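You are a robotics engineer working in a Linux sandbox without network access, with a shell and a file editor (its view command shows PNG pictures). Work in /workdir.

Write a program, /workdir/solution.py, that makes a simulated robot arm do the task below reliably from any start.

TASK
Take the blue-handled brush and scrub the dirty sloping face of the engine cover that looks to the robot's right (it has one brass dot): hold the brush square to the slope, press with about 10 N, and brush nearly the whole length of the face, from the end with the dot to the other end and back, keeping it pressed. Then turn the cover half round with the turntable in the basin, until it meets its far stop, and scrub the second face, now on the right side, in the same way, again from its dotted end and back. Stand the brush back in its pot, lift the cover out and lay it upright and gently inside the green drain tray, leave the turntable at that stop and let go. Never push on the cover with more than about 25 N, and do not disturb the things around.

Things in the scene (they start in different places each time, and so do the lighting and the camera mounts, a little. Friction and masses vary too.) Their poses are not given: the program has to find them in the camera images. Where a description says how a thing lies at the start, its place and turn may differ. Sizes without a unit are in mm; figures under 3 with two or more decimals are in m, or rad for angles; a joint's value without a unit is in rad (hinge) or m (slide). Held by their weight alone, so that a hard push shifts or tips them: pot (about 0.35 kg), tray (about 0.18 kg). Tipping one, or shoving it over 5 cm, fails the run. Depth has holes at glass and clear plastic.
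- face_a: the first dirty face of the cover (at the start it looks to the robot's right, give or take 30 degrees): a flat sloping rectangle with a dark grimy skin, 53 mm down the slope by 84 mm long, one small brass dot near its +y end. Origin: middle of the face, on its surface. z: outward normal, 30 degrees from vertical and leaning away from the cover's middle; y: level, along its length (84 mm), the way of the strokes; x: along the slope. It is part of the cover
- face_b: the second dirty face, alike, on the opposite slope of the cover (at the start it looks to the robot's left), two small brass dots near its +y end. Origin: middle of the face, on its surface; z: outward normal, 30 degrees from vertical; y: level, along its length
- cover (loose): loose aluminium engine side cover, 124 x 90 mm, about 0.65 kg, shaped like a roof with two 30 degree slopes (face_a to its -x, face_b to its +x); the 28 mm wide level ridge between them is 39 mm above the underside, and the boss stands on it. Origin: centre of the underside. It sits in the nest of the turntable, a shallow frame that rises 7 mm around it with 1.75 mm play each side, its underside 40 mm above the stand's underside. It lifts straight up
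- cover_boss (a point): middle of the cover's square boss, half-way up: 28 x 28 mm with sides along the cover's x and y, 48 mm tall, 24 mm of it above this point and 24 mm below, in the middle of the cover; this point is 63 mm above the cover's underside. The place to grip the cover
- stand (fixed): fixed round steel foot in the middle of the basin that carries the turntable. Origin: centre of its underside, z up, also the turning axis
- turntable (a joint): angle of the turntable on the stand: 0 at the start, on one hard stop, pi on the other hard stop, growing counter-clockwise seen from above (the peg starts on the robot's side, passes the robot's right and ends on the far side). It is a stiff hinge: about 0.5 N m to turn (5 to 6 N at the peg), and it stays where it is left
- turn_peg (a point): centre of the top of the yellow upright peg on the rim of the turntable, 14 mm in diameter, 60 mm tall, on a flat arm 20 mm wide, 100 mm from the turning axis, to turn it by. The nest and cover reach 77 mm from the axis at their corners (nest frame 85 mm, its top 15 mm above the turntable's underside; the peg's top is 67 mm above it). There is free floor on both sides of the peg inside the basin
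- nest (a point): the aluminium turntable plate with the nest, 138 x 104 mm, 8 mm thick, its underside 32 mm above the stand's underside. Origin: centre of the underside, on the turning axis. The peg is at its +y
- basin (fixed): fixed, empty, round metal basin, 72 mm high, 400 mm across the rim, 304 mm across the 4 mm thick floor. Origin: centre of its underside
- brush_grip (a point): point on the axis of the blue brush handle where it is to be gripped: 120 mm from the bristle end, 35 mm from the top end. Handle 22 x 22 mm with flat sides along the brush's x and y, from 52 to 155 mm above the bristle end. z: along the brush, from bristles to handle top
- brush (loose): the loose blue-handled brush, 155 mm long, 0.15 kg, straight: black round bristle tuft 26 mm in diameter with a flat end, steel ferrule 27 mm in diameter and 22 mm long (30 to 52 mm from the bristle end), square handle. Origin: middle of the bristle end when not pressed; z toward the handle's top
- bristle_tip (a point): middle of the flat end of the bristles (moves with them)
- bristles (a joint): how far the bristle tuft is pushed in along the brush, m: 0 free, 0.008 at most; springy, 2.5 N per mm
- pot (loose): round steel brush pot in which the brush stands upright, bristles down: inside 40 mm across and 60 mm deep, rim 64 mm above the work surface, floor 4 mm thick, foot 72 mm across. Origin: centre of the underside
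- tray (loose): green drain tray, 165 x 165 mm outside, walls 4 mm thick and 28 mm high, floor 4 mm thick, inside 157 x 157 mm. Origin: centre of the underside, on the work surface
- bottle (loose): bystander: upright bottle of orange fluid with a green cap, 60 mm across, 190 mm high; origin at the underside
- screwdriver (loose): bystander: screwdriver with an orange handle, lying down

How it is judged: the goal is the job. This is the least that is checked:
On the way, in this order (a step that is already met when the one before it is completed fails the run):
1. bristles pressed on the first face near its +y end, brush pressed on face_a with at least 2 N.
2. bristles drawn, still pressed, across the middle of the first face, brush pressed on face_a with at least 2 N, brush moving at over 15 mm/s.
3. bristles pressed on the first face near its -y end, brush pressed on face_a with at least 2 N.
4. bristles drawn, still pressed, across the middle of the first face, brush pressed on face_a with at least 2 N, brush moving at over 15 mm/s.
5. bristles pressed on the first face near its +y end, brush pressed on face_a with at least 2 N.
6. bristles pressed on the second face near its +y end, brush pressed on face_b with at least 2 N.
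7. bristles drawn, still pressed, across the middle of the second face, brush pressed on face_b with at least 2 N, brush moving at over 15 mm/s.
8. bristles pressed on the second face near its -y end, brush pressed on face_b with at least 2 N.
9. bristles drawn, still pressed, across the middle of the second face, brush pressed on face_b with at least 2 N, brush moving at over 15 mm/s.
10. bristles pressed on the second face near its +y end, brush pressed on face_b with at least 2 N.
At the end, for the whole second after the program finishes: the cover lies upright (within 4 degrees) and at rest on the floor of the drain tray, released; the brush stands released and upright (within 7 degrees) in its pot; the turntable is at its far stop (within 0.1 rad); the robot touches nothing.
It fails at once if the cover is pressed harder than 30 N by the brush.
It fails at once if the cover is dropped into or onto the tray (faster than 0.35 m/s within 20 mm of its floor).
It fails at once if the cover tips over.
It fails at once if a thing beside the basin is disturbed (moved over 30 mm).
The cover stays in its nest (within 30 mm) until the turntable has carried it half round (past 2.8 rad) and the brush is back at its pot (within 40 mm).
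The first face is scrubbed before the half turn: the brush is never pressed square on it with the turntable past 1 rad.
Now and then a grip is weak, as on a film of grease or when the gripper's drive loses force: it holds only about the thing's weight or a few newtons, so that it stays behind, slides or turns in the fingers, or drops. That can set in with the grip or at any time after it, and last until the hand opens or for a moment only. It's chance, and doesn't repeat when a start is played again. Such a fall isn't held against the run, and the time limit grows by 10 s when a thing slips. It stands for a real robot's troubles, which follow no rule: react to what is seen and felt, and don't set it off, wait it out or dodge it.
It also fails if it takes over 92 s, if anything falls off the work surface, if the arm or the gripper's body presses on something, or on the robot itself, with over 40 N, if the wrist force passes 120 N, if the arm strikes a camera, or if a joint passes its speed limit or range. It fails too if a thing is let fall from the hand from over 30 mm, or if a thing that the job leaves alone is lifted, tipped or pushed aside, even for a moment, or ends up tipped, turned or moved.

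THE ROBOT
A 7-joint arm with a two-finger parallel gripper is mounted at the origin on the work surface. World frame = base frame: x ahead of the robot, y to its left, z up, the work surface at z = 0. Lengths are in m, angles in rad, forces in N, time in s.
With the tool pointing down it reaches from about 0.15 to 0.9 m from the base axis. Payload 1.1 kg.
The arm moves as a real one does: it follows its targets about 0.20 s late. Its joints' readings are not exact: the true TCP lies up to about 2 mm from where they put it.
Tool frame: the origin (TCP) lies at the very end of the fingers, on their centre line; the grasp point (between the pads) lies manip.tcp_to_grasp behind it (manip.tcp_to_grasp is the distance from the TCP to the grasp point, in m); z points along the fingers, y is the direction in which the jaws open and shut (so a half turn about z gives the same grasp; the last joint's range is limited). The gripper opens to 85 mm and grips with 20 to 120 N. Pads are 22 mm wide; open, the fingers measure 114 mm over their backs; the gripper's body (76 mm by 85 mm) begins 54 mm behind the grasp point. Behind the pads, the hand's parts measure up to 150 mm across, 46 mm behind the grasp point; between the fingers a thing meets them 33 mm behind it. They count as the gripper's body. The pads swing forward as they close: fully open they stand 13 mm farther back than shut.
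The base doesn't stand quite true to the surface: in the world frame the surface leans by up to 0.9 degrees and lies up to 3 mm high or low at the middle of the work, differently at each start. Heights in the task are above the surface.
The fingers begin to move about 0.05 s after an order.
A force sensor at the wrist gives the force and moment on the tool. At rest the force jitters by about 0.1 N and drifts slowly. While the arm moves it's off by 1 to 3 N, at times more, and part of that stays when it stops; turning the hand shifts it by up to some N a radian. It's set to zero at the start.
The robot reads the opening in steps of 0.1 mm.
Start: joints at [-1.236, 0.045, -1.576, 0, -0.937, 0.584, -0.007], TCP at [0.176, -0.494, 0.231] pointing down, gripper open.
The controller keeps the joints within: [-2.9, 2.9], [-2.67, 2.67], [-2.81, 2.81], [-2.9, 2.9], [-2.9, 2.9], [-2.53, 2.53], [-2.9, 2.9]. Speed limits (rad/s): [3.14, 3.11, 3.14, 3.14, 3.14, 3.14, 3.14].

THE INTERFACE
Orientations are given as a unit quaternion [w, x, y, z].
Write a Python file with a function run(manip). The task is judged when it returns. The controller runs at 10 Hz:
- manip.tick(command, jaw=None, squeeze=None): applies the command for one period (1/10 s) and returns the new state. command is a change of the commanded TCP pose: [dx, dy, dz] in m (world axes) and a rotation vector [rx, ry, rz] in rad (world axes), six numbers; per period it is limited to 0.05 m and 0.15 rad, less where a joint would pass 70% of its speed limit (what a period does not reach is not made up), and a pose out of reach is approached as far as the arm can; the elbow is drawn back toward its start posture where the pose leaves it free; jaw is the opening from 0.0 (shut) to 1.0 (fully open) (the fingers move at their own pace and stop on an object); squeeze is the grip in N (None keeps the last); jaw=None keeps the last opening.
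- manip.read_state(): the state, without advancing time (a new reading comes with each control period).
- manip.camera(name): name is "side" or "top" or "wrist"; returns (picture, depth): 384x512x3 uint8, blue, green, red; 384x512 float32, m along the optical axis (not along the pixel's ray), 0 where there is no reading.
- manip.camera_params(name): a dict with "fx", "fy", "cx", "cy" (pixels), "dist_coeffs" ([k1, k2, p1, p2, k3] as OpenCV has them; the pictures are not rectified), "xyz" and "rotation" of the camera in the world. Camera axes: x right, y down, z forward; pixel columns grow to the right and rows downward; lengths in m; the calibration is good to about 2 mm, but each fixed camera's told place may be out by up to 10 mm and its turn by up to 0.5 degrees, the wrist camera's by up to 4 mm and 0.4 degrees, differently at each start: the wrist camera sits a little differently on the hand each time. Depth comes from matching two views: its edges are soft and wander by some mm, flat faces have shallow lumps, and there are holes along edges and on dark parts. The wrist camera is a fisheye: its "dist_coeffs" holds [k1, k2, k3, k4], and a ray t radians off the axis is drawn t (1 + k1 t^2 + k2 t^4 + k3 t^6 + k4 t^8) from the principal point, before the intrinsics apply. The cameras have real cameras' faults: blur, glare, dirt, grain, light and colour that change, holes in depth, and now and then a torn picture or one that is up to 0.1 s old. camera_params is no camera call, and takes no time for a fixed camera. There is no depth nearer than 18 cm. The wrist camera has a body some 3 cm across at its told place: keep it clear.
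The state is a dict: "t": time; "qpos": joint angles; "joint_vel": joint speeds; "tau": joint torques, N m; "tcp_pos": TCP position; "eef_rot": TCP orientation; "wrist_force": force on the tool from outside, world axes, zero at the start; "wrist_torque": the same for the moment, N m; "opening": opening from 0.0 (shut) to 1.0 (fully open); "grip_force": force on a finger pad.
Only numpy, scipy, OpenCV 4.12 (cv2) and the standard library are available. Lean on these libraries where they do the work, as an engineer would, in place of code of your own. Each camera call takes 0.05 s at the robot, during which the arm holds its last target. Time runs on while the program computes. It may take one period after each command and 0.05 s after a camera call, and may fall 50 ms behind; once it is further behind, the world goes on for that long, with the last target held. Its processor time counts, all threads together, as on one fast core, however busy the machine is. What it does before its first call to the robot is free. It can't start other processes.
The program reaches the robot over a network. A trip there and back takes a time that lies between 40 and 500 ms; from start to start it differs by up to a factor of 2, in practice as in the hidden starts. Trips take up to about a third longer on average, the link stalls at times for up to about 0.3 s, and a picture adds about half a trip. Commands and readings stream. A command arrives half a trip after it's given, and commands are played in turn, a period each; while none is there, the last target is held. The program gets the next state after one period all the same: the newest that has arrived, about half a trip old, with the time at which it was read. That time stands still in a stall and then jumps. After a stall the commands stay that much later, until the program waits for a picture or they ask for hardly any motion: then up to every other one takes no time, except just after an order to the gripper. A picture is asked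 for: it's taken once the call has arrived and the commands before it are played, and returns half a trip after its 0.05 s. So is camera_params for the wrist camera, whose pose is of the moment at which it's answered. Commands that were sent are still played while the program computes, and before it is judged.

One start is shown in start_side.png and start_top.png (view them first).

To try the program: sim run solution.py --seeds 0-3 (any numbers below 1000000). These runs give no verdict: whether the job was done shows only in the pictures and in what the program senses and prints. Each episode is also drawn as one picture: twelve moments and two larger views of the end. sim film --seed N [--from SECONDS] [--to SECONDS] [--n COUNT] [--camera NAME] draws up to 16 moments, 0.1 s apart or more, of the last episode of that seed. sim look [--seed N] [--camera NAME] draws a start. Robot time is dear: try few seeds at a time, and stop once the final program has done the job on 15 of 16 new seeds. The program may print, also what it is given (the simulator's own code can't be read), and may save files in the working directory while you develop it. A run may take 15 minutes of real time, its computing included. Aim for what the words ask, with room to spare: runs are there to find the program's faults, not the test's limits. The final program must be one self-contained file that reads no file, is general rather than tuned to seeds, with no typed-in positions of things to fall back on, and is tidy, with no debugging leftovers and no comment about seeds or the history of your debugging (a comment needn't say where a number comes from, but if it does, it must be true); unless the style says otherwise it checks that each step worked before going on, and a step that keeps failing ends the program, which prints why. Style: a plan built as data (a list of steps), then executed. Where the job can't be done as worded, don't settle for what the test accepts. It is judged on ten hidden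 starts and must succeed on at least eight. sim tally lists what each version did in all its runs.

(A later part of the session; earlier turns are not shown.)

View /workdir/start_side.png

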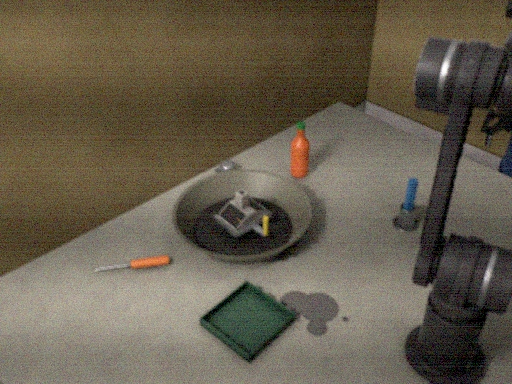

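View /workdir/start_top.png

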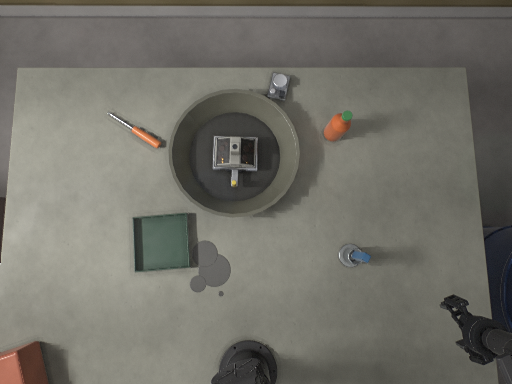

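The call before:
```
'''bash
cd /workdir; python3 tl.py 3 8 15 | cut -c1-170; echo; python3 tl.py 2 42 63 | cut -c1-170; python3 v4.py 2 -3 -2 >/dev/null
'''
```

```text
8.02 [ 510.3 -301.5  147.7] [-0.1  0.1 -9.4] [ 0.6 -0.6 31.2] [-0.001 -0.001 -0.   ] [-0.   0.7  0.6] [ 0.01  0.01 -0.01] gap 55.0 g 0 
8.12 [ 509.9 -301.2  133.8] [-0.1  0.  -4.7] [ 0.2 -0.4 22.1] [-0.  0. -0.] [0.1 0.4 0.1] [ 0.02 -0.01 -0.01] gap 55.0 g 0 
8.22 [ 509.5 -301.   123. ] [0. 0. 0.] [-0.1 -0.2 11.2] [-0.     0.001 -0.   ] [ 0.2  0.8 -1.2] [ 0.    0.01 -0.  ] gap 55.0 g 0 
8.32 [ 509.4 -300.9  116.4] [0. 0. 0.] [-0.3 -0.1  4.6] [-0.     0.001 -0.   ] [-0.1 -0.  -0.4] [ 0.    0.02 -0.01] gap 55.0 g 0 
8.42 [ 509.6 -301.1  114. ] [0. 0. 0.] [-0.  -0.3  2.2] [-0.001 -0.     0.   ] [0.1 0.3 0.1] [-0.    0.01 -0.01] gap 55.0 g 0 
8.52 [ 509.9 -301.3  113.4] [0. 0. 0.] [ 0.3 -0.5  1.7] [-0.001 -0.001  0.   ] [-0.2  0.3  0.3] [ 0.01 -0.01 -0.  ] gap 55.0 g 0 
8.62 [ 510.  -301.4  113.2] [0. 0. 0.] [ 0.4 -0.6  1.4] [-0.002 -0.002  0.   ] [-0.   0.3  0.1] [0.01 0.   0.  ] gap 55.0 g 0 0.0
8.72 [ 510.  -301.3  113. ] [0. 0. 0.] [ 0.3 -0.5  1.2] [-0.002 -0.001  0.   ] [-0.1  0.3 -0.1] [ 0.01 -0.   -0.01] gap 43.1 g 0 
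8.82 [ 509.9 -301.3  112.8] [0. 0. 0.] [ 0.2 -0.5  1. ] [-0.001 -0.001  0.   ] [-0.1  0.1  0.2] [0.   0.02 0.01] gap 28.1 g 0 
8.92 [ 509.9 -301.3  112.7] [0. 0. 0.] [ 0.3 -0.5  0.9] [-0.001 -0.001  0.   ] [-0.1  0.6  0.7] [ 0.05 -0.02 -0.01] gap 21.5 g 38 
9.02 [ 509.9 -301.3  112.7] [0. 0. 0.] [ 0.3 -0.5  0.9] [-0.001 -0.001  0.   ] [0.1 0.5 0.8] [ 0.08 -0.    0.  ] gap 21.5 g 38 
9.12 [ 509.9 -301.3  112.6] [0. 0. 0.] [ 0.2 -0.5  0.8] [-0.001 -0.001  0.   ] [0.  0.2 1. ] [ 0.02  0.01 -0.01] gap 21.5 g 38 
9.22 [ 509.9 -301.3  112.6] [ 0.1 -0.   4.8] [ 0.2 -0.4 -4. ] [-0.001 -0.001  0.   ] [-0.   0.2  1. ] [-0.02  0.02  0.01] gap 21.6 g 25 
9.32 [ 509.9 -301.3  112.6] [ 0.1 -0.1  9.5] [  0.   -0.4 -13.5] [-0.001 -0.001  0.   ] [-0.2  0.3  0.9] [-0.03  0.    0.02] gap 21.6 g 23 
9.42 [ 509.6 -301.1  112.7] [ 0.2 -0.1 14.3] [ -0.5  -0.1 -27.6] [-0.001 -0.     0.   ] [ 0.5  0.3 -0.3] [ 0.12  0.05 -0.  ] gap 21.6 g 23 
9.52 [ 507.5 -299.9  118.1] [ 0.2 -0.1 14.3] [ -2.8   1.2 -36.5] [0.003 0.007 0.   ] [-0.5  0.7 -2.4] [-0.01 -0.04 -0.  ] gap 21.6 g 23 
9.62 [ 508.7 -300.6  131.6] [ 0.2 -0.1 14.3] [ -1.8   0.6 -37.4] [ 0.002  0.004 -0.   ] [-0.2  0.4 -1.5] [ 0.    0.01 -0.02] gap 21.6 g 23 
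9.72 [ 510.3 -301.6  147.5] [ 0.2 -0.1 14.3] [ -0.4  -0.2 -35.7] [-0.001  0.    -0.   ] [ 0.3  0.  -1.2] [ 0.01  0.02 -0.01] gap 21.6 g 23 
9.82 [ 510.9 -301.9  162.7] [ 0.2 -0.1 14.3] [ -0.1  -0.5 -34.8] [-0.002 -0.001 -0.   ] [ 0.8  0.2 -1. ] [ 0.03 -0.01 -0.01] gap 21.6 g 23 
9.92 [ 511.  -302.   177.2] [ 0.1 -0.1  9.5] [ -0.   -0.6 -29.8] [-0.002 -0.001 -0.   ] [-0.   0.2 -1.7] [-0.  0.  0.] gap 21.6 g 23 
10.02 [ 511.4 -302.1  190.9] [ 0.1 -0.   4.8] [  0.2  -0.6 -20.8] [-0.002 -0.002 -0.   ] [ 0.2  0.7 -1.5] [ 0.01 -0.   -0.  ] gap 21.6 g 23 
10.12 [ 511.7 -302.2  201.8] [0. 0. 0.] [ 0.6 -0.7 -9.9] [-0.002 -0.002 -0.   ] [ 0.3  0.1 -1. ] [0.02 0.01 0.01] gap 21.6 g 23 
10.22 [ 511.7 -302.2  208.4] [0. 0. 0.] [ 0.6 -0.7 -3.4] [-0.002 -0.002 -0.   ] [ 0.6 -0.1 -1.2] [ 0.02  0.01 -0.  ] gap 21.6 g 23 
10.32 [ 511.4 -302.   210.8] [0. 0. 0.] [ 0.3 -0.5 -0.9] [-0.002 -0.001 -0.   ] [ 0.4  0.  -1.3] [ 0.03  0.01 -0.  ] gap 21.6 g 23 
10.42 [ 511.1 -301.8  211.4] [0. 0. 0.] [-0.1 -0.3 -0.4] [-0.001 -0.    -0.   ] [ 0.3  0.5 -1.6] [ 0.01  0.01 -0.01] gap 21.6 g 23 
10.52 [ 511.  -301.8  211.7] [0. 0. 0.] [-0.1 -0.3 -0.1] [-0.001  0.    -0.   ] [ 0.3  0.1 -1.3] [-0.    0.01  0.01] gap 21.6 g 23 
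10.62 [ 511.1 -301.8  212. ] [-0.1  0.  -5. ] [ 0.  -0.3  5.2] [-0.001 -0.    -0.   ] [ 0.6  0.5 -1.5] [ 0.02 -0.   -0.  ] gap 21.6 g 23 
10.72 [ 511.1 -301.8  212. ] [-0.1  0.  -5. ] [ 0.1 -0.4 10.2] [-0.001 -0.    -0.   ] [ 0.2  0.2 -1.5] [ 0.01  0.01 -0.01] gap 21.6 g 23 
10.82 [ 511.2 -301.9  211.8] [-0.1  0.  -5. ] [ 0.2 -0.5 15. ] [-0.001 -0.    -0.   ] [ 0.2  0.6 -1.1] [ 0.01  0.02 -0.03] gap 21.6 g 23 
10.92 [ 511.5 -302.1  208.9] [-0.1  0.  -5. ] [ 0.7 -0.7 17. ] [-0.003 -0.003 -0.   ] [ 0.4  0.4 -1.4] [ 0.01 -0.   -0.01] gap 21.6 g 23 
11.02 [ 511.4 -302.   203.7] [-0.   0.  -2.9] [ 0.5 -0.6 14.8] [-0.003 -0.004 -0.   ] [ 0.1  0.3 -1.2] [ 0.01  0.   -0.03] gap 21.6 g 23 
11.12 [ 511.  -301.7  197.4] [-0.1  0.  -5. ] [ 0.2 -0.4 13.6] [-0.002 -0.002  0.   ] [ 0.2  0.1 -1.5] [-0.    0.   -0.02] gap 21.6 g 23 
11.22 [ 510.8 -301.6  192.2] [-0.1  0.  -5. ] [ 0.2 -0.4 13.3] [-0.002 -0.001  0.   ] [ 0.1  0.3 -1. ] [-0.   -0.01 -0.01] gap 21.6 g 23 
11.32 [ 510.9 -301.7  187.2] [-0.1  0.  -5. ] [ 0.3 -0.4 13.4] [-0.001 -0.001  0.   ] [ 0.3  0.9 -1.1] [ 0.01  0.01 -0.01] gap 21.6 g 23 
11.42 [ 510.8 -301.6  182.1] [-0.1  0.  -5. ] [ 0.3 -0.4 13.2] [-0.001 -0.001  0.   ] [ 0.4  0.3 -1.7] [ 0.02  0.01 -0.01] gap 21.6 g 23 
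11.52 [ 510.7 -301.6  177. ] [-0.1  0.  -5. ] [ 0.3 -0.4 13.1] [-0.001 -0.001  0.   ] [ 0.4 -0.1 -1.4] [-0.    0.01  0.02] gap 21.6 g 23 
11.62 [ 510.7 -301.5  171.9] [-0.1  0.  -5. ] [ 0.3 -0.4 13.1] [-0.001 -0.001  0.   ] [-0.4  0.1 -1.7] [ 0.01 -0.    0.  ] gap 21.6 g 23 
11.72 [ 510.6 -301.5  166.9] [-0.1  0.  -5. ] [ 0.3 -0.4 13. ] [-0.001 -0.001  0.   ] [ 0.2 -0.3 -1.3] [ 0.01  0.   -0.01] gap 21.6 g 23 
11.82 [ 510.6 -301.5  161.9] [-0.1  0.  -5. ] [ 0.4 -0.4 13. ] [-0.001 -0.001  0.   ] [ 0.2  0.2 -1.3] [0.   0.01 0.  ] gap 21.6 g 23 
11.92 [ 510.5 -301.4  156.9] [-0.1  0.  -5. ] [ 0.4 -0.4 13. ] [-0.001 -0.001  0.   ] [ 0.   0.5 -1.3] [ 0.01  0.01 -0.  ] gap 21.6 g 23 
12.02 [ 510.4 -301.4  151.9] [-0.1  0.  -5. ] [ 0.4 -0.4 13. ] [-0.001 -0.001  0.   ] [ 0.8 -0.1 -1.5] [0.02 0.   0.02] gap 21.6 g 23 
12.12 [ 510.4 -301.4  146.9] [-0.1  0.  -5. ] [ 0.4 -0.4 13. ] [-0.001 -0.001  0.   ] [ 0.4  0.4 -1.6] [ 0.02 -0.01  0.  ] gap 21.6 g 23 
12.22 [ 510.3 -301.3  141.9] [-0.1  0.  -5. ] [ 0.4 -0.4 13. ] [-0.001 -0.001  0.   ] [ 0.5  0.5 -1.1] [ 0.02 -0.01 -0.  ] gap 21.6 g 23 
12.32 [ 510.2 -301.3  136.9] [-0.1  0.  -5. ] [ 0.4 -0.4 13. ] [-0.001 -0.001  0.   ] [ 0.2  0.  -1.5] [ 0.01 -0.01  0.  ] gap 21.6 g 23 
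12.42 [ 510.2 -301.2  131.9] [-0.1  0.  -5. ] [ 0.4 -0.4 13. ] [-0.001 -0.001  0.   ] [ 0.  -0.1 -0.8] [ 0.01  0.   -0.  ] gap 21.6 g 23 
12.52 [ 510.1 -301.2  126.9] [-0.1  0.  -5. ] [ 0.4 -0.3 13. ] [-0.001 -0.001  0.   ] [-0.2  0.5 -0.6] [0.01 0.01 0.01] gap 21.6 g 23 
12.62 [ 510.  -301.1  121.9] [-0.1  0.  -5. ] [ 0.4 -0.3 13. ] [-0.001 -0.001  0.   ] [ 0.4  0.4 -1. ] [ 0.02 -0.01 -0.01] gap 21.6 g 23 
12.72 [ 509.9 -301.1  116.9] [-0.1  0.  -5. ] [ 0.4 -0.3 13. ] [-0.001 -0.001  0.   ] [-0.2 -0.1 -0.9] [-0.    0.01  0.  ] gap 21.6 g 23 
12.82 [ 509.9 -301.1  112. ] [-0.1  0.  -5. ] [ 0.5 -0.4 13.1] [-0.001 -0.001  0.   ] [0.3 0.1 2. ] [-0.06  0.01  0.01] gap 21.6 g 23 
12.92 [ 510.2 -301.3  107.8] [ 0.2 -0.1 14.1] [ 0.6 -0.5 -5.2] [-0.002 -0.002  0.   ] [-1.  -0.1  8.1] [-0.35 -0.16  0.02] gap 20.8 g 102 
13.02 [ 510.3 -301.3  106.2] [0. 0. 0.] [ 0.6 -0.5 -6.8] [-0.002 -0.002  0.   ] [-1.6 -0.6 12.5] [-0.54 -0.27 -0.  ] gap 20.8 g 103 0.6470588235294117
13.12 [ 510.1 -301.2  105.9] [0. 0. 0.] [ 0.5 -0.4 -7.1] [-0.002 -0.001  0.   ] [ 0.3  0.5 -0.5] [ 0.01 -0.01 -0.01] gap 32.9 g 0 
13.22 [ 508.8 -300.4  106.6] [0. 0. 0.] [-0.8  0.4 -6.4] [0.001 0.002 0.   ] [0.4 0.  0.3] [ 0.01  0.01 -0.01] gap 47.6 g 0 
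13.32 [ 508.9 -300.4  109. ] [0. 0. 0.] [-0.8  0.4 -4. ] [0.001 0.002 0.   ] [0.4 0.7 0.1] [0.02 0.   0.01] gap 55.0 g 0 
13.42 [ 509.5 -300.8  111.2] [0. 0. 0.] [-0.2  0.  -1.8] [-0.     0.001  0.   ] [0.1 0.1 0.1] [0.02 0.02 0.  ] gap 55.0 g 0 
13.52 [ 509.8 -301.   112.5] [0.  0.  8.1] [ 0.1 -0.1 -8.7] [-0.001 -0.     0.   ] [0.2 0.6 0.3] [ 0.01  0.02 -0.  ] gap 55.0 g 0 
13.62 [ 509.5 -300.8  114. ] [ 0.   0.  16.3] [ -0.2   0.  -23.4] [-0.001  0.     0.   ] [ 0.   0.2 -0.7] [ 0.   -0.01  0.01] gap 55.0 g 0 
13.72 [ 509.1 -300.6  120. ] [ 0.   0.  24.4] [ -0.5   0.2 -41.8] [0.    0.002 0.   ] [-0.4  0.1 -1.2] [ 0.01 -0.    0.  ] gap 55.0 g 0 
13.82 [ 509.2 -300.7  133.3] [ 0.   0.  24.4] [ -0.4   0.2 -52.9] [0.    0.002 0.   ] [ 0.8 -0.4 -1.5] [ 0.   -0.01 -0.01] gap 55.0 g 0 
13.92 [ 510.  -301.1  153.6] [ 0.   0.  24.4] [  0.3  -0.3 -57. ] [-0.001  0.     0.   ] [ 0.   0.3 -0.2] [ 0.01  0.   -0.  ] gap 55.0 g 0 
14.02 [ 510.6 -301.5  177.2] [ 0.   0.  16.3] [  1.   -0.7 -49.7] [-0.002 -0.002  0.   ] [ 0.3 -0.3 -0.6] [ 0.02  0.01 -0.02] gap 55.0 g 0 
14.12 [ 511.1 -301.8  200.2] [0.  0.  8.1] [  1.4  -1.  -34.8] [-0.003 -0.003  0.   ] [0.6 0.1 0.2] [ 0.01 -0.01 -0.02] gap 55.0 g 0 
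14.22 [ 511.1 -301.9  218.4] [0. 0. 0.] [  1.5  -1.1 -16.6] [-0.003 -0.004  0.   ] [ 0.2 -0.1  0.7] [-0.    0.01 -0.01] gap 55.0 g 0 0.6470588235294117
14.32 [ 510.8 -301.9  229.2] [-5.2  2.3  0. ] [ 6.3 -3.3 -5.8] [-0.003 -0.002 -0.036] [-0.   0.2  0.6] [ 0. -0. -0.] gap 55.0 g 0 
14.42 [ 509.5 -301.3  233.1] [-10.4   4.5   0. ] [15.5 -7.2 -1.9] [-0.002  0.001 -0.101] [-0.   0.3 -1.1] [ 0.    0.01 -0.02] gap 55.0 g 0 
14.52 [ 506.3 -300.1  236.4] [-15.6   6.8   0. ] [ 27.9 -12.8   1.4] [-0.002  0.003 -0.18 ] [0.5 0.4 0.2] [ 0.03  0.04 -0.  ] gap 55.0 g 0 
14.62 [ 497.5 -296.3  237.4] [-15.6   6.8   0. ] [ 34.7 -15.8   2.4] [-0.     0.007 -0.229] [ 0.6  0.4 -0. ] [ 0.01  0.02 -0.  ] gap 55.0 g 0 
14.72 [ 484.8 -291.   237.7] [-15.6   6.8   0. ] [ 37.7 -17.3   2.7] [ 0.     0.008 -0.253] [ 0.3 -0.   0.2] [ 0.01  0.02 -0.01] gap 55.0 g 0 
14.82 [ 470.2 -284.9  238.1] [-10.4   4.5   0. ] [ 33.4 -15.7   3.1] [ 0.     0.007 -0.227] [ 0.4 -0.  -0.2] [ 0.    0.01 -0.01] gap 55.0 g 0 
14.92 [ 455.5 -278.8  238.5] [-5.2  2.3  0. ] [ 24.  -11.8   3.5] [-0.     0.005 -0.166] [0.1 0.7 0.1] [ 0.01 -0.02  0.  ] gap 55.0 g 0 

42.08 [515.2 296.4 266.3] [-17.7  36.2   0. ] [ 44.6 -86.2   1.3] [-0.002 -0.001 -0.232] [-0.8  0.  -1.1] [-0.   -0.02 -0.01] gap 20.8 g 101 
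42.19 [494.7 334.6 266.2] [-17.7  36.2   0. ] [ 41.8 -84.1   1.2] [-0.001 -0.002 -0.224] [ 0.4  0.4 -2. ] [-0.01 -0.01 -0.01] gap 20.8 g 101 
42.29 [476.8 370.5 266.5] [-17.7  36.2   0. ] [ 41.7 -84.4   1.5] [-0.001 -0.002 -0.224] [ 0.2 -0.6 -0.9] [-0.01 -0.01  0.01] gap 20.8 g 101 
42.39 [459.2 406.5 266.6] [-11.8  24.1   0. ] [ 35.9 -72.5   1.6] [-0.001 -0.002 -0.192] [ 0.7 -1.4 -1. ] [-0.   -0.03 -0.01] gap 20.8 g 101 
42.49 [442.5 440.1 266.4] [-5.9 12.1  0. ] [ 25.1 -51.    1.4] [-0.001 -0.002 -0.135] [-0.3  0.2 -1.5] [ 0.01 -0.1   0.  ] gap 20.8 g 101 
42.59 [429.2 466.  266.1] [0. 0. 0.] [ 11.7 -25.2   1.1] [-0.001 -0.002 -0.066] [-0.3  0.7 -1.5] [ 0.03 -0.12  0.  ] gap 20.8 g 101 
42.69 [421.1 481.1 265.8] [0. 0. 0.] [  3.7 -10.    0.8] [-0.001 -0.002 -0.026] [-1.   0.3 -1.7] [ 0.02 -0.14 -0.01] gap 20.8 g 101 
42.79 [418.5 486.8 265.8] [0. 0. 0.] [ 1.1 -4.3  0.8] [-0.001 -0.001 -0.01 ] [-0.5  0.3 -1.5] [ 0.01 -0.05 -0.02] gap 20.8 g 101 
42.89 [418.2 488.5 265.9] [0. 0. 0.] [ 0.8 -2.6  0.9] [-0.001 -0.001 -0.005] [ 0.2 -0.2 -1.4] [ 0.01 -0.01  0.  ] gap 20.8 g 101 
42.99 [418.3 489.1 266. ] [0. 0. 0.] [ 0.9 -2.   1. ] [-0.001 -0.001 -0.003] [-0.2 -0.3 -1.4] [-0.01 -0.    0.01] gap 20.8 g 101 
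cam wrist
cam wrist
43.33 [417.9 490.2 265.7] [ 5.4 -4.8 -3.6] [-4.9  3.9  4.3] [-0.002 -0.001 -0.001] [-0.2 -0.2 -1.5] [-0.01 -0.04  0.01] gap 20.8 g 101 
43.42 [418.2 490.3 265.7] [10.8 -9.5 -7.1] [-15.5  13.5  11.4] [-0.002  0.001  0.002] [-0.1  0.7 -1.8] [-0.02 -0.07 -0.01] gap 20.8 g 101 
43.52 [422.  488.1 265. ] [ 16.2 -14.3 -10.7] [-27.9  25.5  21.4] [-0.002  0.001  0.005] [-1.   0.8 -0.3] [-0.04 -0.08  0.01] gap 20.8 g 101 
43.62 [432.8 479.6 258.3] [ 16.2 -14.3 -10.7] [-33.4  31.3  25.3] [-0.001  0.001  0.004] [-0.5  0.3 -0.8] [-0.01 -0.06  0.01] gap 20.8 g 101 
43.73 [446.4 466.6 247.9] [10.8 -9.5 -7.1] [-30.6  27.8  22. ] [-0.002  0.003  0.002] [-0.2  0.5 -1. ] [-0.02 -0.02 -0.01] gap 20.8 g 101 
43.83 [460.6 453.2 237.5] [ 5.4 -4.8 -3.6] [-21.7  19.1  15.2] [-0.003  0.004 -0.001] [ 0.8  0.3 -2.1] [0.01 0.05 0.01] gap 20.8 g 101 
43.92 [471.8 442.8 229.6] [-0.   0.1 -3.9] [-10.6   8.7  11.2] [-0.002  0.003 -0.002] [ 0.8 -0.3 -2.3] [-0.01  0.06  0.01] gap 20.8 g 101 
44.02 [478.5 436.9 224.6] [-0.   0.1 -7.8] [-3.8  2.7 14. ] [-0.002  0.001 -0.003] [ 0.8 -0.9 -1.3] [0.   0.05 0.01] gap 20.8 g 101 
44.12 [481.2 435.2 220. ] [ -0.    0.2 -11.7] [-1.1  0.8 21. ] [-0.    -0.001 -0.001] [ 0.5 -0.6 -1. ] [-0.01  0.02 -0.01] gap 20.8 g 101 
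44.23 [482.  435.  212.8] [-0.   0.1 -7.8] [-0.4  0.5 21.6] [ 0.    -0.002  0.   ] [-0.4 -0.2 -1.1] [0.01 0.01 0.01] gap 20.8 g 101 
44.33 [481.8 434.8 203.3] [-0.   0.1 -3.9] [-0.5  0.2 15.9] [-0.    -0.001  0.001] [-0.1  0.5 -1.7] [-0.   -0.02 -0.  ] gap 20.8 g 101 
44.42 [481.5 434.4 195. ] [0. 0. 0.] [-0.8 -0.1  7.7] [-0.002  0.001  0.001] [-0.4  0.5 -1.5] [-0.01 -0.01 -0.01] gap 20.8 g 101 
44.52 [481.8 434.1 190.3] [0. 0. 0.] [-0.6 -0.4  3. ] [-0.002  0.     0.001] [ 0.1 -0.4 -1.8] [-0.02 -0.01 -0.03] gap 20.8 g 101 
44.62 [482.1 434.2 188.9] [0. 0. 0.] [-0.2 -0.3  1.6] [-0.001 -0.     0.   ] [-0.3  0.3 -1.6] [-0.02 -0.02 -0.01] gap 20.8 g 101 
44.73 [482.4 434.4 188.6] [0. 0. 0.] [ 0.1 -0.2  1.3] [-0.001 -0.001  0.   ] [-0.1  0.3 -1.4] [-0.01 -0.02  0.01] gap 20.8 g 101 
44.83 [482.5 434.3 188.5] [0. 0. 0.] [ 0.2 -0.2  1.2] [-0.001 -0.001  0.   ] [ 0.   0.1 -1.3] [-0.02 -0.01 -0.  ] gap 20.8 g 101 
44.92 [482.5 434.3 188.4] [0. 0. 0.] [ 0.2 -0.3  1.1] [-0.001 -0.001  0.   ] [-0.2 -0.  -1.2] [-0.02 -0.02  0.01] gap 20.8 g 101 
45.02 [482.5 434.3 188.3] [-0.   0.1 -6. ] [ 0.2 -0.4  7. ] [-0.001 -0.001  0.   ] [-0.   0.2 -1.7] [-0.02  0.    0.02] gap 20.8 g 101 
45.12 [482.7 434.4 187.3] [-0.   0.1 -6. ] [ 0.4 -0.3 12. ] [-0.    -0.002  0.   ] [-0.1  0.4 -0.9] [-0.   -0.02  0.  ] gap 20.8 g 101 
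45.23 [482.7 434.4 183. ] [-0.   0.1 -6. ] [ 0.4 -0.4 13.6] [-0.    -0.002  0.   ] [-0.7 -0.1 -1.2] [-0.03 -0.01  0.01] gap 20.8 g 101 
45.33 [482.5 434.3 177.3] [-0.   0.1 -6. ] [ 0.2 -0.7 14. ] [-0.001 -0.001  0.   ] [-0.4  0.5 -1.7] [-0.01 -0.03  0.  ] gap 20.8 g 101 
45.42 [482.4 434.2 171.4] [-0.   0.1 -6. ] [ 0.1 -0.8 14.1] [-0.001 -0.     0.   ] [ 0.1 -0.1 -1.3] [-0.03 -0.01  0.  ] gap 20.8 g 101 
45.52 [482.5 434.3 165.5] [-0.   0.1 -5.9] [ 0.2 -0.8 14.1] [-0.001 -0.001  0.   ] [ 0.2 -0.4 -1.5] [-0.02 -0.02  0.01] gap 20.8 g 101 
45.62 [482.6 434.3 159.6] [-0.   0.1 -5.9] [ 0.3 -0.8 14.1] [-0.001 -0.001  0.   ] [-0.3 -0.4 -1.1] [-0.01 -0.01 -0.  ] gap 20.8 g 101 
45.73 [482.6 434.4 153.8] [-0.   0.1 -5.9] [ 0.3 -0.9 14.1] [-0.001 -0.001  0.   ] [ 0.2 -0.3 -1.9] [ 0.01 -0.01 -0.01] gap 20.8 g 101 
45.83 [482.7 434.5 147.9] [-0.   0.1 -5.9] [ 0.4 -0.9 14.1] [-0.001 -0.001 -0.   ] [-0.4  0.  -1.2] [-0.03 -0.01 -0.  ] gap 20.8 g 101 
45.92 [482.7 434.5 142.1] [-0.   0.1 -5.8] [ 0.4 -0.9 14.1] [-0.001 -0.001 -0.001] [-0.1 -0.  -1.7] [-0.01 -0.02  0.  ] gap 20.8 g 101 
46.02 [482.9 434.5 136.3] [0. 0. 0.] [ 0.6 -1.   8.3] [-0.001 -0.001 -0.001] [-0.3 -0.1 -1.3] [-0.01 -0.01 -0.  ] gap 20.8 g 101 
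46.12 [482.7 434.2 131.4] [0. 0. 0.] [ 0.4 -1.2  3.5] [-0.002 -0.    -0.001] [-0.5 -0.1 -1.9] [-0.02 -0.01 -0.  ] gap 20.8 g 101 
46.23 [482.7 434.3 129.4] [-0.   0.  -1.5] [ 0.4 -1.2  3. ] [-0.002 -0.    -0.001] [ 0.1  0.4 -1.8] [-0.02 -0.01 -0.  ] gap 20.8 g 101 
46.33 [483.  434.6 128.9] [-0.   0.  -1.5] [ 0.7 -0.9  3.9] [-0.001 -0.001 -0.001] [ 0.1 -0.1 -1.6] [-0.01 -0.02 -0.  ] gap 20.8 g 101 
< truncated lines 115-166 >
...05. ] [0. 0. 0.] [-13.7  25.1   5. ] [-0.001 -0.001  0.068] [ 0.1 -1.2 -0.4] [ 0.04  0.07 -0.01] gap 60.0 g 0 
51.64 [623.8  66.5 203.4] [0. 0. 0.] [-6.5  9.5  3.4] [-0.001 -0.     0.027] [-0.4 -1.4  0.4] [ 0.04  0.04 -0.  ] gap 60.0 g 0 
51.74 [627.3  60.6 202.4] [0. 0. 0.] [-3.1  3.6  2.4] [-0.001 -0.     0.011] [-0.1 -0.1 -0.1] [0.02 0.01 0.01] gap 60.0 g 0 
51.84 [628.7  59.  201.8] [0. 0. 0.] [-1.6  2.   1.8] [-0.001  0.     0.005] [ 0.   0.1 -0.2] [0.   0.01 0.01] gap 60.0 g 0 
51.94 [629.4  58.4 201.4] [0. 0. 0.] [-0.9  1.4  1.4] [-0.001  0.     0.003] [-0.2 -0.1 -0. ] [ 0.01 -0.    0.  ] gap 60.0 g 0 
52.04 [629.8  58.  201.1] [0. 0. 0.] [-0.5  1.   1.1] [-0.001  0.     0.002] [ 0.3 -0.1  0.2] [0.01 0.   0.01] gap 60.0 g 0 
cam wrist
52.30 [630.3  57.1 200.7] [-2.7 -8.8 -3.9] [2.7 9.  4.7] [-0.002  0.001  0.001] [-0.1  0.1 -0. ] [-0.01 -0.01  0.  ] gap 60.0 g 0 
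52.40 [630.5  55.1 200.7] [ -5.5 -17.7  -7.9] [ 8.4 24.6 12.6] [-0.006  0.     0.002] [-0.2  0.7  0.3] [-0.02 -0.05 -0.01] gap 60.0 g 0 
52.50 [629.1  46.8 196.5] [ -8.2 -26.5 -11.8] [15.2 42.8 20.1] [-0.011  0.001  0.006] [0.3 0.7 0.5] [ 0.01 -0.06  0.02] gap 60.0 g 0 
52.60 [623.7  30.9 188.2] [ -5.5 -17.7  -7.9] [15.3 44.6 19.7] [-0.011  0.003  0.006] [-0.6  0.3  0.9] [-0.02 -0.04  0.01] gap 60.0 g 0 
52.70 [616.7  10.2 179.2] [-2.7 -8.8 -3.9] [10.9 32.7 14.6] [-0.009  0.005  0.003] [-1.  -0.9  0.1] [-0.01  0.02 -0.  ] gap 60.0 g 0 
52.80 [610.9  -7.5 171.6] [-0.   0.1 -4.2] [ 5.2 14.9 11.2] [-0.006  0.005 -0.001] [-0.9 -1.1  0. ] [ 0.01  0.05 -0.02] gap 60.0 g 0 
52.90 [607.7 -17.7 166.5] [-0.   0.1 -8.3] [ 2.   4.6 14.4] [-0.004  0.004 -0.002] [-0.4 -1.  -0.1] [ 0.    0.05 -0.01] gap 60.0 g 0 
53.00 [606.9 -21.1 161.9] [ -0.    0.2 -12.5] [ 1.3  1.  22.4] [-0.002  0.001 -0.002] [ 0.6 -0.5  0.6] [-0.    0.01 -0.01] gap 60.0 g 0 
53.10 [607.3 -21.8 156.5] [ -0.    0.2 -12.5] [ 1.6  0.2 29.5] [-0.002 -0.005 -0.   ] [ 0.1 -0.   0.5] [-0.   -0.01 -0.01] gap 60.0 g 0 
53.20 [607.3 -21.8 146.3] [ -0.    0.2 -12.5] [ 1.6 -0.  31.8] [-0.002 -0.005  0.001] [-0.4 -0.3  0.6] [-0.    0.01 -0.  ] gap 60.0 g 0 
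53.30 [606.5 -21.7 133. ] [ -0.    0.2 -12.5] [ 0.8 -0.1 30.9] [-0.001 -0.002  0.001] [-0.8 -0.6  0.3] [ 0.    0.02 -0.01] gap 60.0 g 0 
53.40 [606.  -21.7 119.5] [-0.   0.1 -8.3] [ 0.4 -0.3 25.8] [-0.001 -0.     0.001] [ 0.2 -0.3  0.4] [-0.    0.   -0.01] gap 60.0 g 0 
53.50 [605.6 -21.7 107.3] [-0.   0.1 -4.2] [-0.  -0.3 17.8] [-0.001  0.001  0.   ] [-0.1 -0.3 -1. ] [ 0.01 -0.   -0.  ] gap 60.0 g 0 
53.59 [605.4 -21.7  98.8] [0. 0. 0.] [-0.3 -0.3  9.3] [-0.001  0.002  0.   ] [-0.4 -0.  -0.1] [-0.01  0.02  0.02] gap 60.0 g 0 
53.70 [605.3 -21.7  93.1] [0. 0. 0.] [-0.3 -0.3  3.6] [-0.001  0.002  0.   ] [-0.1 -0.4  0. ] [-0.01  0.01 -0.01] gap 60.0 g 0 
53.80 [605.7 -21.8  91.4] [0. 0. 0.] [ 0.  -0.4  1.9] [-0.001  0.001  0.   ] [0.3 0.3 0. ] [-0.02  0.   -0.  ] gap 60.0 g 0 
53.90 [606.  -21.8  91. ] [0. 0. 0.] [ 0.4 -0.4  1.5] [-0.001 -0.     0.   ] [ 0.1 -0.2  0.2] [0.   0.01 0.01] gap 60.0 g 0 
54.00 [606.1 -21.8  90.9] [0. 0. 0.] [ 0.4 -0.4  1.3] [-0.001 -0.     0.   ] [-0.1 -0.3  0.1] [-0.02  0.01  0.  ] gap 60.0 g 0 
54.10 [606.  -21.8  90.6] [0. 0. 0.] [ 0.3 -0.4  1.1] [-0.001 -0.     0.   ] [-0.2 -0.1  0.2] [-0.   -0.   -0.01] gap 60.0 g 0 
54.20 [605.9 -21.8  90.5] [0. 0. 0.] [ 0.3 -0.4  0.9] [-0.001  0.    -0.   ] [-0.1 -0.3  0.1] [-0.01  0.01 -0.01] gap 59.5 g 0 0.0
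54.30 [605.9 -21.8  90.4] [0. 0. 0.] [ 0.2 -0.4  0.8] [-0.001  0.     0.   ] [-0.4 -0.2  0.1] [0.01 0.   0.01] gap 45.7 g 0 
54.40 [605.7 -21.7  90.3] [0. 0. 0.] [-0.  -0.3  0.8] [-0.001  0.001  0.   ] [-8.6  3.7  8.7] [-1.59 -0.16 -0.06] gap 30.7 g 4 
54.50 [606.  -21.8  90.4] [0. 0. 0.] [ 0.4 -0.5  0.8] [-0.001 -0.     0.   ] [-1.6 -0.2  7.4] [-0.32  0.16 -0.11] gap 27.6 g 32 
54.60 [606.  -21.8  90.4] [0. 0. 0.] [ 0.3 -0.4  0.8] [-0.001 -0.     0.   ] [-1.5 -0.3  6.8] [-0.3   0.15 -0.09] gap 27.6 g 32 
54.70 [606.1 -21.9  90.4] [0. 0. 0.] [ 0.4 -0.5  0.9] [-0.001 -0.     0.   ] [-1.9 -0.8 10.3] [-0.36  0.23 -0.11] gap 27.3 g 60 
54.80 [606.1 -21.9  90.4] [ 0.  -0.   1.8] [ 0.4 -0.4 -0.9] [-0.001 -0.     0.   ] [-1.8 -0.8 10.4] [-0.33  0.25 -0.11] gap 27.3 g 60 
54.90 [606.1 -21.9  90.4] [ 0.  -0.1  3.7] [ 0.4 -0.4 -4.6] [-0.001 -0.     0.   ] [-1.8 -0.8 10.2] [-0.35  0.25 -0.09] gap 27.3 g 60 
55.00 [606.1 -21.9  90.4] [ 0.  -0.1  5.5] [  0.4  -0.3 -10.1] [-0.001 -0.     0.   ] [-1.6 -0.8 10.4] [-0.32  0.25 -0.11] gap 27.3 g 60 
55.10 [605.9 -21.8  90.5] [ 0.  -0.1  5.5] [  0.2  -0.2 -15.5] [-0.001  0.     0.   ] [ 1.5 -0.6 -4.7] [ 0.23  0.02 -0.02] gap 27.3 g 59 
55.20 [604.2 -21.8  92.7] [ 0.  -0.1  3.7] [ -1.5  -0.1 -17. ] [-0.001  0.005  0.001] [ 2.8 -0.5 -8.7] [ 0.73 -0.17 -0.16] gap 27.2 g 60 
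55.30 [603.8 -21.8  99.6] [ 0.  -0.   1.8] [ -1.9  -0.1 -11.9] [-0.001  0.006  0.001] [-0.7  0.7 -6.7] [-0.   -0.03 -0.01] gap 27.2 g 60 
55.40 [604.  -21.8 105.7] [0. 0. 0.] [-1.7 -0.1 -5.8] [-0.001  0.005  0.   ] [-0.1 -0.1 -6.8] [-0.   -0.01 -0.01] gap 27.2 g 60 
55.50 [605.3 -21.9 109.6] [0. 0. 0.] [-0.3 -0.1 -2. ] [-0.001  0.002  0.   ] [ 0.3 -0.1 -6.9] [ 0.04 -0.01 -0.  ] gap 27.2 g 60 
55.60 [605.5 -21.8 111.1] [0. 0. 0.] [-0.2 -0.1 -0.5] [-0.001  0.001  0.   ] [ 0.3  0.1 -7.5] [ 0.02  0.01 -0.02] gap 27.2 g 60 
55.70 [605.4 -21.8 111.5] [0. 0. 0.] [-0.3 -0.1 -0.1] [-0.001  0.002  0.   ] [-0.1  0.1 -7.2] [0.01 0.01 0.  ] gap 27.2 g 60 
55.80 [605.5 -21.8 111.7] [0. 0. 0.] [-0.2 -0.1  0.2] [-0.001  0.001  0.   ] [ 0.1  0.  -7.4] [ 0.    0.   -0.01] gap 27.2 g 60 
55.90 [605.6 -21.9 111.9] [0. 0. 0.] [-0.1 -0.1  0.4] [-0.001  0.001  0.   ] [ 0.  -0.3 -7.1] [-0.01  0.01  0.  ] gap 27.2 g 60 
cam wrist
56.12 [605.7 -21.9 112.1] [0. 0. 6.] [ 0.  -0.1 -5.4] [-0.001  0.001  0.   ] [ 0.2  0.1 -7.4] [ 0.01 -0.01 -0.  ] gap 27.2 g 60 
56.22 [605.4 -21.8 113.2] [ 0.   0.  11.9] [ -0.3  -0.1 -16.2] [-0.001  0.002  0.   ] [ 0.1  0.2 -7.6] [-0.   -0.01  0.01] gap 27.2 g 60 
56.32 [605.  -21.9 118.2] [ 0.   0.  17.9] [ -0.7  -0.2 -29.2] [-0.001  0.003 -0.   ] [-0.4 -1.  -8.8] [ 0.    0.02 -0.01] gap 27.2 g 60 
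56.42 [605.1 -21.9 128.8] [ 0.   0.  11.9] [ -0.5  -0.2 -30.5] [-0.001  0.003 -0.   ] [-0.3 -0.1 -8.2] [-0.01  0.02  0.01] gap 27.2 g 60 
56.52 [606.2 -22.  143.3] [0. 0. 6.] [  0.5  -0.3 -21.9] [-0.001  0.    -0.   ] [ 0.2 -0.2 -7. ] [ 0.01  0.01 -0.01] gap 27.2 g 60 
56.62 [607.1 -22.  155.8] [-3.5 -8.9  0. ] [ 4.9  8.6 -9.4] [-0.    -0.003 -0.006] [-0.4  0.4 -6.2] [0.01 0.   0.  ] gap 27.2 g 60 
56.72 [606.4 -23.7 162.7] [ -7.1 -17.8   0. ] [11.3 24.7 -2.5] [ 0.001 -0.003 -0.016] [-0.2  0.7 -6.5] [ 0.02 -0.15 -0.  ] gap 27.2 g 60 
56.82 [604.  -31.2 166.4] [-10.6 -26.6   0. ] [19.6 43.7  1.2] [ 0.002 -0.003 -0.027] [ 0.8  1.5 -6.8] [ 0.03 -0.19 -0.01] gap 27.2 g 60 
56.92 [598.1 -46.7 168.2] [-10.6 -26.6   0. ] [24.3 54.9  2.9] [ 0.003 -0.002 -0.034] [ 1.3  1.3 -7.7] [ 0.04 -0.17  0.  ] gap 27.2 g 60 
57.02 [588.4 -68.7 168.3] [-10.6 -26.6   0. ] [25.3 59.5  3. ] [ 0.004  0.001 -0.038] [-0.3  0.7 -6.7] [-0.01 -0.07 -0.01] gap 27.2 g 60 
57.12 [578.6 -94.3 168.4] [-10.6 -26.6   0. ] [26.1 60.6  3.2] [ 0.003  0.001 -0.041] [ 0.4  0.5 -7.1] [ 0.03 -0.01 -0.01] gap 27.2 g 60 
57.22 [ 568.3 -120.6  168.6] [-10.6 -26.6   0. ] [26.4 60.9  3.4] [ 0.003  0.001 -0.042] [-0.3  0.4 -8.2] [-0.01 -0.01 -0.01] gap 27.2 g 60 
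57.32 [ 557.7 -147.1  168.6] [-10.6 -26.6   0. ] [26.5 61.   3.4] [ 0.003  0.    -0.042] [ 0.9 -0.2 -7. ] [ 0.01 -0.02  0.01] gap 27.2 g 60 
57.42 [ 547.1 -173.7  168.7] [-10.6 -26.6   0. ] [26.5 61.1  3.4] [ 0.003  0.    -0.043] [ 0.5 -0.4 -7.3] [-0.01 -0.02 -0.01] gap 27.2 g 60 
57.52 [ 536.5 -200.3  168.7] [-10.6 -26.6   0. ] [26.5 61.1  3.4] [ 0.003  0.    -0.043] [-0.7  0.8 -6.1] [-0.01 -0.02  0.01] gap 27.2 g 60 
57.62 [ 525.7 -226.8  168.7] [-10.6 -26.6   0. ] [26.4 61.2  3.4] [ 0.003 -0.    -0.043] [ 0.5  0.1 -6.7] [ 0.04 -0.01 -0.01] gap 27.2 g 60 
57.71 [ 514.8 -250.6  168.7] [-10.6 -26.6   0. ] [26.1 64.   3.4] [ 0.003  0.    -0.044] [ 0.2  0.3 -7.2] [ 0.02 -0.01 -0.01] gap 27.2 g 60 
57.82 [ 501.9 -278.6  168.6] [ -7.1 -17.8   0. ] [20.3 53.7  3.4] [ 0.003  0.    -0.037] [-1.1 -0.3 -6.9] [-0.02 -0.01 -0.01] gap 27.2 g 60 
57.92 [ 491.8 -303.5  168.7] [-3.5 -8.9  0. ] [13.8 37.7  3.5] [ 0.001 -0.001 -0.028] [-0.5 -2.2 -7. ] [-0.01  0.11 -0.02] gap 27.2 g 60 
58.02 [ 483.9 -322.7  168.7] [0. 0. 0.] [ 5.8 18.5  3.5] [-0.    -0.    -0.017] [-0.6 -1.5 -6.9] [-0.02  0.16  0.01] gap 27.2 g 60 
58.12 [ 479.2 -334.1  168.5] [0. 0. 0.] [1.2 7.2 3.3] [-0.001 -0.    -0.01 ] [-0.9 -0.8 -7.2] [-0.05  0.14  0.  ] gap 27.2 g 60 
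58.22 [ 478.2 -338.6  167.8] [0. 0. 0.] [0.1 2.7 2.6] [-0.001 -0.001 -0.005] [-0.  -0.8 -7.5] [ 0.    0.06 -0.02] gap 27.2 g 60 
58.32 [ 478.2 -339.7  166.9] [0. 0. 0.] [0.1 1.5 1.7] [-0.001 -0.    -0.001] [-0.3 -0.4 -7.3] [-0.01 -0.02 -0.01] gap 27.2 g 60 
58.42 [ 478.3 -340.1  166.4] [0. 0. 0.] [0.3 1.1 1.2] [-0.  0.  0.] [ 0.2  0.1 -7.1] [ 0.01 -0.04 -0.01] gap 27.2 g 60 
cam wrist
58.63 [ 478.3 -341.   166. ] [-0.2 -2.5 -3.6] [0.5 2.8 4.3] [-0.002  0.    -0.002] [-0.   0.1 -6.9] [-0.   -0.05  0.  ] gap 27.2 g 60 
58.73 [ 478.2 -341.7  165.5] [-0.4 -5.1 -7.1] [ 0.7  7.2 11. ] [-0.005  0.001 -0.007] [-0.1  0.  -6.8] [ 0.   -0.05 -0.  ] gap 27.2 g 60 
58.83 [ 477.4 -344.3  162.4] [ -0.6  -7.6 -10.7] [ 0.5 12.3 18.6] [-0.008  0.003 -0.013] [ 0.2  0.9 -6.7] [ 0.03 -0.08 -0.  ] gap 27.2 g 60 
58.93 [ 476.3 -349.4  156.2] [ -0.6  -7.6 -10.7] [ 0.1 14.7 23.1] [-0.011  0.005 -0.016] [-0.2  0.7 -6.9] [ 0.   -0.09  0.  ] gap 27.2 g 60 
59.03 [ 476.  -356.3  146.9] [ -0.4  -5.3 -11.4] [ 0.2 13.1 25.2] [-0.011  0.004 -0.016] [ 0.  -0.1 -7. ] [ 0.02  0.   -0.02] gap 27.2 g 60 
59.13 [ 475.7 -362.6  136.2] [ -0.2  -2.7 -12.3] [ 0.1  9.5 26.8] [-0.008  0.004 -0.012] [-0.6  0.  -7.2] [-0.02  0.   -0.  ] gap 27.2 g 60 
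59.23 [ 476.5 -368.7  126.1] [-0.  -0.1 -8.7] [ 0.9  3.5 25.4] [-0.006  0.001 -0.007] [-0.4 -0.4 -6.9] [-0.03  0.02 -0.02] gap 27.2 g 60 
59.33 [ 477.9 -373.   116.5] [ 0.   0.1 -4.4] [ 2.2 -0.9 20.1] [-0.007 -0.003 -0.004] [ 0.1 -1.3 -6.7] [ 0.11  0.1  -0.01] gap 27.2 g 60 
59.43 [ 476.8 -373.   106.8] [0. 0. 0.] [ 1.2 -0.9 10.5] [-0.003 -0.001 -0.002] [-0.6 -0.6 -8. ] [-0.01  0.01 -0.  ] gap 27.2 g 60 
59.53 [ 475.9 -372.3  100.6] [ 0.   0.1 -4.5] [ 0.2 -0.3  8.8] [-0.001  0.001 -0.   ] [-0.7  0.2 -7.5] [-0.04 -0.01 -0.01] gap 27.2 g 60 
59.63 [ 476.2 -372.6   97.8] [ 0.   0.1 -5. ] [ 0.5 -0.6 10.9] [-0.002 -0.     0.   ] [-0.1 -0.2 -7.1] [ 0.01  0.01 -0.01] gap 27.2 g 60 
59.73 [ 476.5 -372.9   94.3] [ 0.   0.1 -4.1] [ 0.9 -1.  11.6] [-0.003 -0.001  0.   ] [-0.  -0.4 -7. ] [ 0.03  0.02 -0.  ] gap 27.2 g 60 
59.83 [ 476.2 -372.6   89.7] [ 0.   0.1 -3.4] [ 0.5 -0.7 10.3] [-0.002 -0.001  0.   ] [-0.5 -0.2 -7.1] [-0.01  0.01  0.  ] gap 27.2 g 60 
59.93 [ 475.8 -372.3   85.1] [ 0.   0.1 -4.7] [ 0.2 -0.5 10.4] [-0.001  0.     0.   ] [-0.  -0.1 -6.9] [-0.01  0.01  0.01] gap 27.2 g 60 
60.03 [ 475.8 -372.3   81. ] [ 0.   0.1 -4.6] [ 0.2 -0.6 10.9] [-0.001  0.     0.   ] [ 0.1 -0.  -7.4] [0.01 0.01 0.02] gap 27.2 g 60 
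60.13 [ 475.9 -372.3   76.8] [ 0.   0.1 -4.1] [ 0.2 -0.7 10.7] [-0.002  0.    -0.   ] [-0.4  0.3 -6.8] [ 0.01  0.01 -0.  ] gap 27.2 g 60 
60.23 [ 475.8 -372.2   72.3] [ 0.   0.1 -4.3] [ 0.1 -0.7 10.5] [-0.001  0.    -0.   ] [-0.1 -0.1 -7.1] [0.   0.   0.01] gap 27.2 g 60 
60.33 [ 475.7 -372.1   68. ] [ 0.   0.1 -4.5] [-0.  -0.7 10.7] [-0.001  0.    -0.   ] [-0.5 -0.1 -7.1] [-0.    0.01 -0.  ] gap 27.2 g 60 
60.43 [ 475.7 -372.2   63.7] [ 0.   0.1 -4.3] [-0.  -0.8 10.7] [-0.001  0.    -0.   ] [ 0.3 -0.3 -6.5] [ 0.    0.02 -0.01] gap 27.2 g 60 
60.53 [ 475.7 -372.1   59.4] [0. 0. 0.] [-0.  -0.8  6.4] [-0.001  0.    -0.   ] [-0.5  0.  -7.2] [ 0.01  0.02 -0.  ] gap 27.2 g 60 
60.63 [ 475.4 -371.9   55.8] [0. 0. 0.] [-0.3 -0.5  2.8] [-0.001  0.001 -0.001] [ 0.2 -0.1 -7.3] [0.   0.03 0.  ] gap 27.2 g 60 
60.73 [ 475.3 -371.9   54.2] [ 0.   0.  -1.5] [-0.4 -0.5  2.8] [-0.001  0.001 -0.001] [-0.2  0.1 -7.5] [-0.02 -0.   -0.01] gap 27.2 g 60 
60.83 [ 475.7 -372.1   53.8] [ 0.   0.  -1.5] [-0.  -0.8  3.8] [-0.002  0.    -0.001] [-0.1  0.1 -6.8] [ 0.01  0.02 -0.02] gap 27.2 g 60 
60.93 [ 475.8 -372.3   52.8] [ 0.   0.  -1.5] [ 0.1 -1.   4.3] [-0.002 -0.    -0.001] [-0.1 -0.2 -6.7] [ 0.01  0.01 -0.02] gap 27.2 g 60 
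61.03 [ 475.7 -372.1   51.3] [ 0.   0.  -1.5] [-0.1 -0.9  4.3] [-0.002  0.    -0.001] [-0.4 -0.  -7.3] [-0.   -0.    0.01] gap 27.2 g 60 
61.13 [ 475.6 -372.1   49.7] [ 0.   0.  -1.5] [-0.2 -0.8  4.2] [-0.001  0.    -0.001] [-0.1 -0.4 -7.3] [-0.    0.01 -0.03] gap 27.2 g 60 
61.23 [ 475.5 -372.    48.1] [ 0.   0.  -1.5] [-0.2 -0.8  4.1] [-0.001  0.    -0.001] [ 0.1  0.2 -6.7] [-0.01  0.01  0.02] gap 27.2 g 60 
61.33 [ 475.5 -372.    46.6] [ 0.   0.  -1.5] [-0.2 -0.8  4.2] [-0.001  0.    -0.001] [-0.1  1.4 -3.5] [ 0.04 -0.03 -0.03] gap 27.2 g 61 
61.43 [ 476.1 -372.4   46.5] [ 0.   0.  -1.5] [ 0.3 -1.3  5.5] [-0.002 -0.001 -0.001] [-2.   1.6  6.8] [-0.27  0.04  0.  ] gap 27.3 g 62 
61.53 [ 476.1 -372.5   46.5] [-0.  -0.1  4.5] [ 0.4 -1.2  1. ] [-0.002 -0.001 -0.001] [-4.5  3.3 17.9] [-0.64 -0.22  0.01] gap 27.3 g 63 
61.63 [ 476.2 -372.5   46.4] [0. 0. 0.] [ 0.4 -1.3  0.9] [-0.002 -0.001 -0.001] [-1.1  0.4  4.7] [-0.14  0.07  0.05] gap 27.8 g 18 0.7058823529411764
61.73 [ 476.7 -373.    46.1] [0. 0. 0.] [ 1.  -1.7  0.6] [-0.004 -0.003 -0.001] [ 0.3 -0.5  0.2] [ 0.02  0.02 -0.01] gap 41.7 g 0 
61.83 [ 476.7 -373.    46. ] [0. 0. 0.] [ 1.  -1.7  0.5] [-0.004 -0.003 -0.001] [-0.3 -0.1  0. ] [0.01 0.01 0.01] gap 56.4 g 0 
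61.93 [ 476.7 -372.9   46. ] [0. 0. 0.] [ 1.  -1.7  0.5] [-0.004 -0.003 -0.001] [-0.3  0.  -0.1] [-0.    0.02  0.01] gap 60.0 g 0 
62.03 [ 476.8 -372.8   46. ] [0. 0. 0.] [ 1.1 -1.6  0.5] [-0.004 -0.003 -0.   ] [-0.3 -0.2  0. ] [0.01 0.01 0.01] gap 60.0 g 0 
62.13 [ 476.9 -372.7   46. ] [0. 0. 7.] [ 1.2 -1.4 -6.5] [-0.004 -0.003 -0.   ] [-0.3 -0.   0.2] [-0.   -0.   -0.01] gap 60.0 g 0 
62.23 [ 475.8 -371.6   45.9] [ 0.   0.  14.1] [  0.   -0.4 -20.7] [-0.001  0.001 -0.   ] [ 0.4 -0.4 -0.1] [ 0.01  0.04 -0.01] gap 60.0 g 0 
62.33 [ 472.9 -369.3   48.6] [ 0.   0.  21.1] [ -2.8   2.  -39.1] [0.005 0.008 0.   ] [-0.2 -0.1 -1.5] [-0.02 -0.   -0.  ] gap 60.0 g 0 
62.43 [ 473.  -369.3   61.4] [ 0.   0.  21.1] [ -2.7   1.9 -47.4] [0.005 0.008 0.001] [-0.2  0.3 -1.2] [0.01 0.01 0.01] gap 60.0 g 0 
62.53 [ 475.  -370.8   81.7] [ 0.   0.  14.1] [ -0.7   0.5 -41.3] [0.001 0.003 0.001] [-0.  -0.1  0.1] [0.01 0.01 0.01] gap 60.0 g 0 
62.63 [ 476.5 -371.9  102.3] [0. 0. 7.] [  0.8  -0.7 -27.7] [-0.002 -0.001  0.001] [-0.5  0.4  0.2] [-0.01  0.02  0.  ] gap 60.0 g 0 
62.73 [ 477.  -372.3  117.8] [1.  9.2 3.3] [  0.3 -10.2 -15.6] [-0.001 -0.003  0.004] [0.3 0.  0.3] [-0.01  0.01 -0.01] gap 60.0 g 0 
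62.83 [ 477.1 -370.   126.7] [ 2.  18.4  6.7] [ -1.6 -26.4 -13.3] [ 0.003 -0.003  0.01 ] [ 0.4 -1.   0.1] [-0.01  0.05 -0.02] gap 60.0 g 0 
62.93 [ 479.3 -362.4  134.1] [ 3.  27.6 10. ] [ -2.4 -46.3 -15.9] [ 0.007 -0.006  0.017] [-0.2 -0.7  0.2] [ 0.01  0.07 -0.  ] gap 60.0 g 0
```

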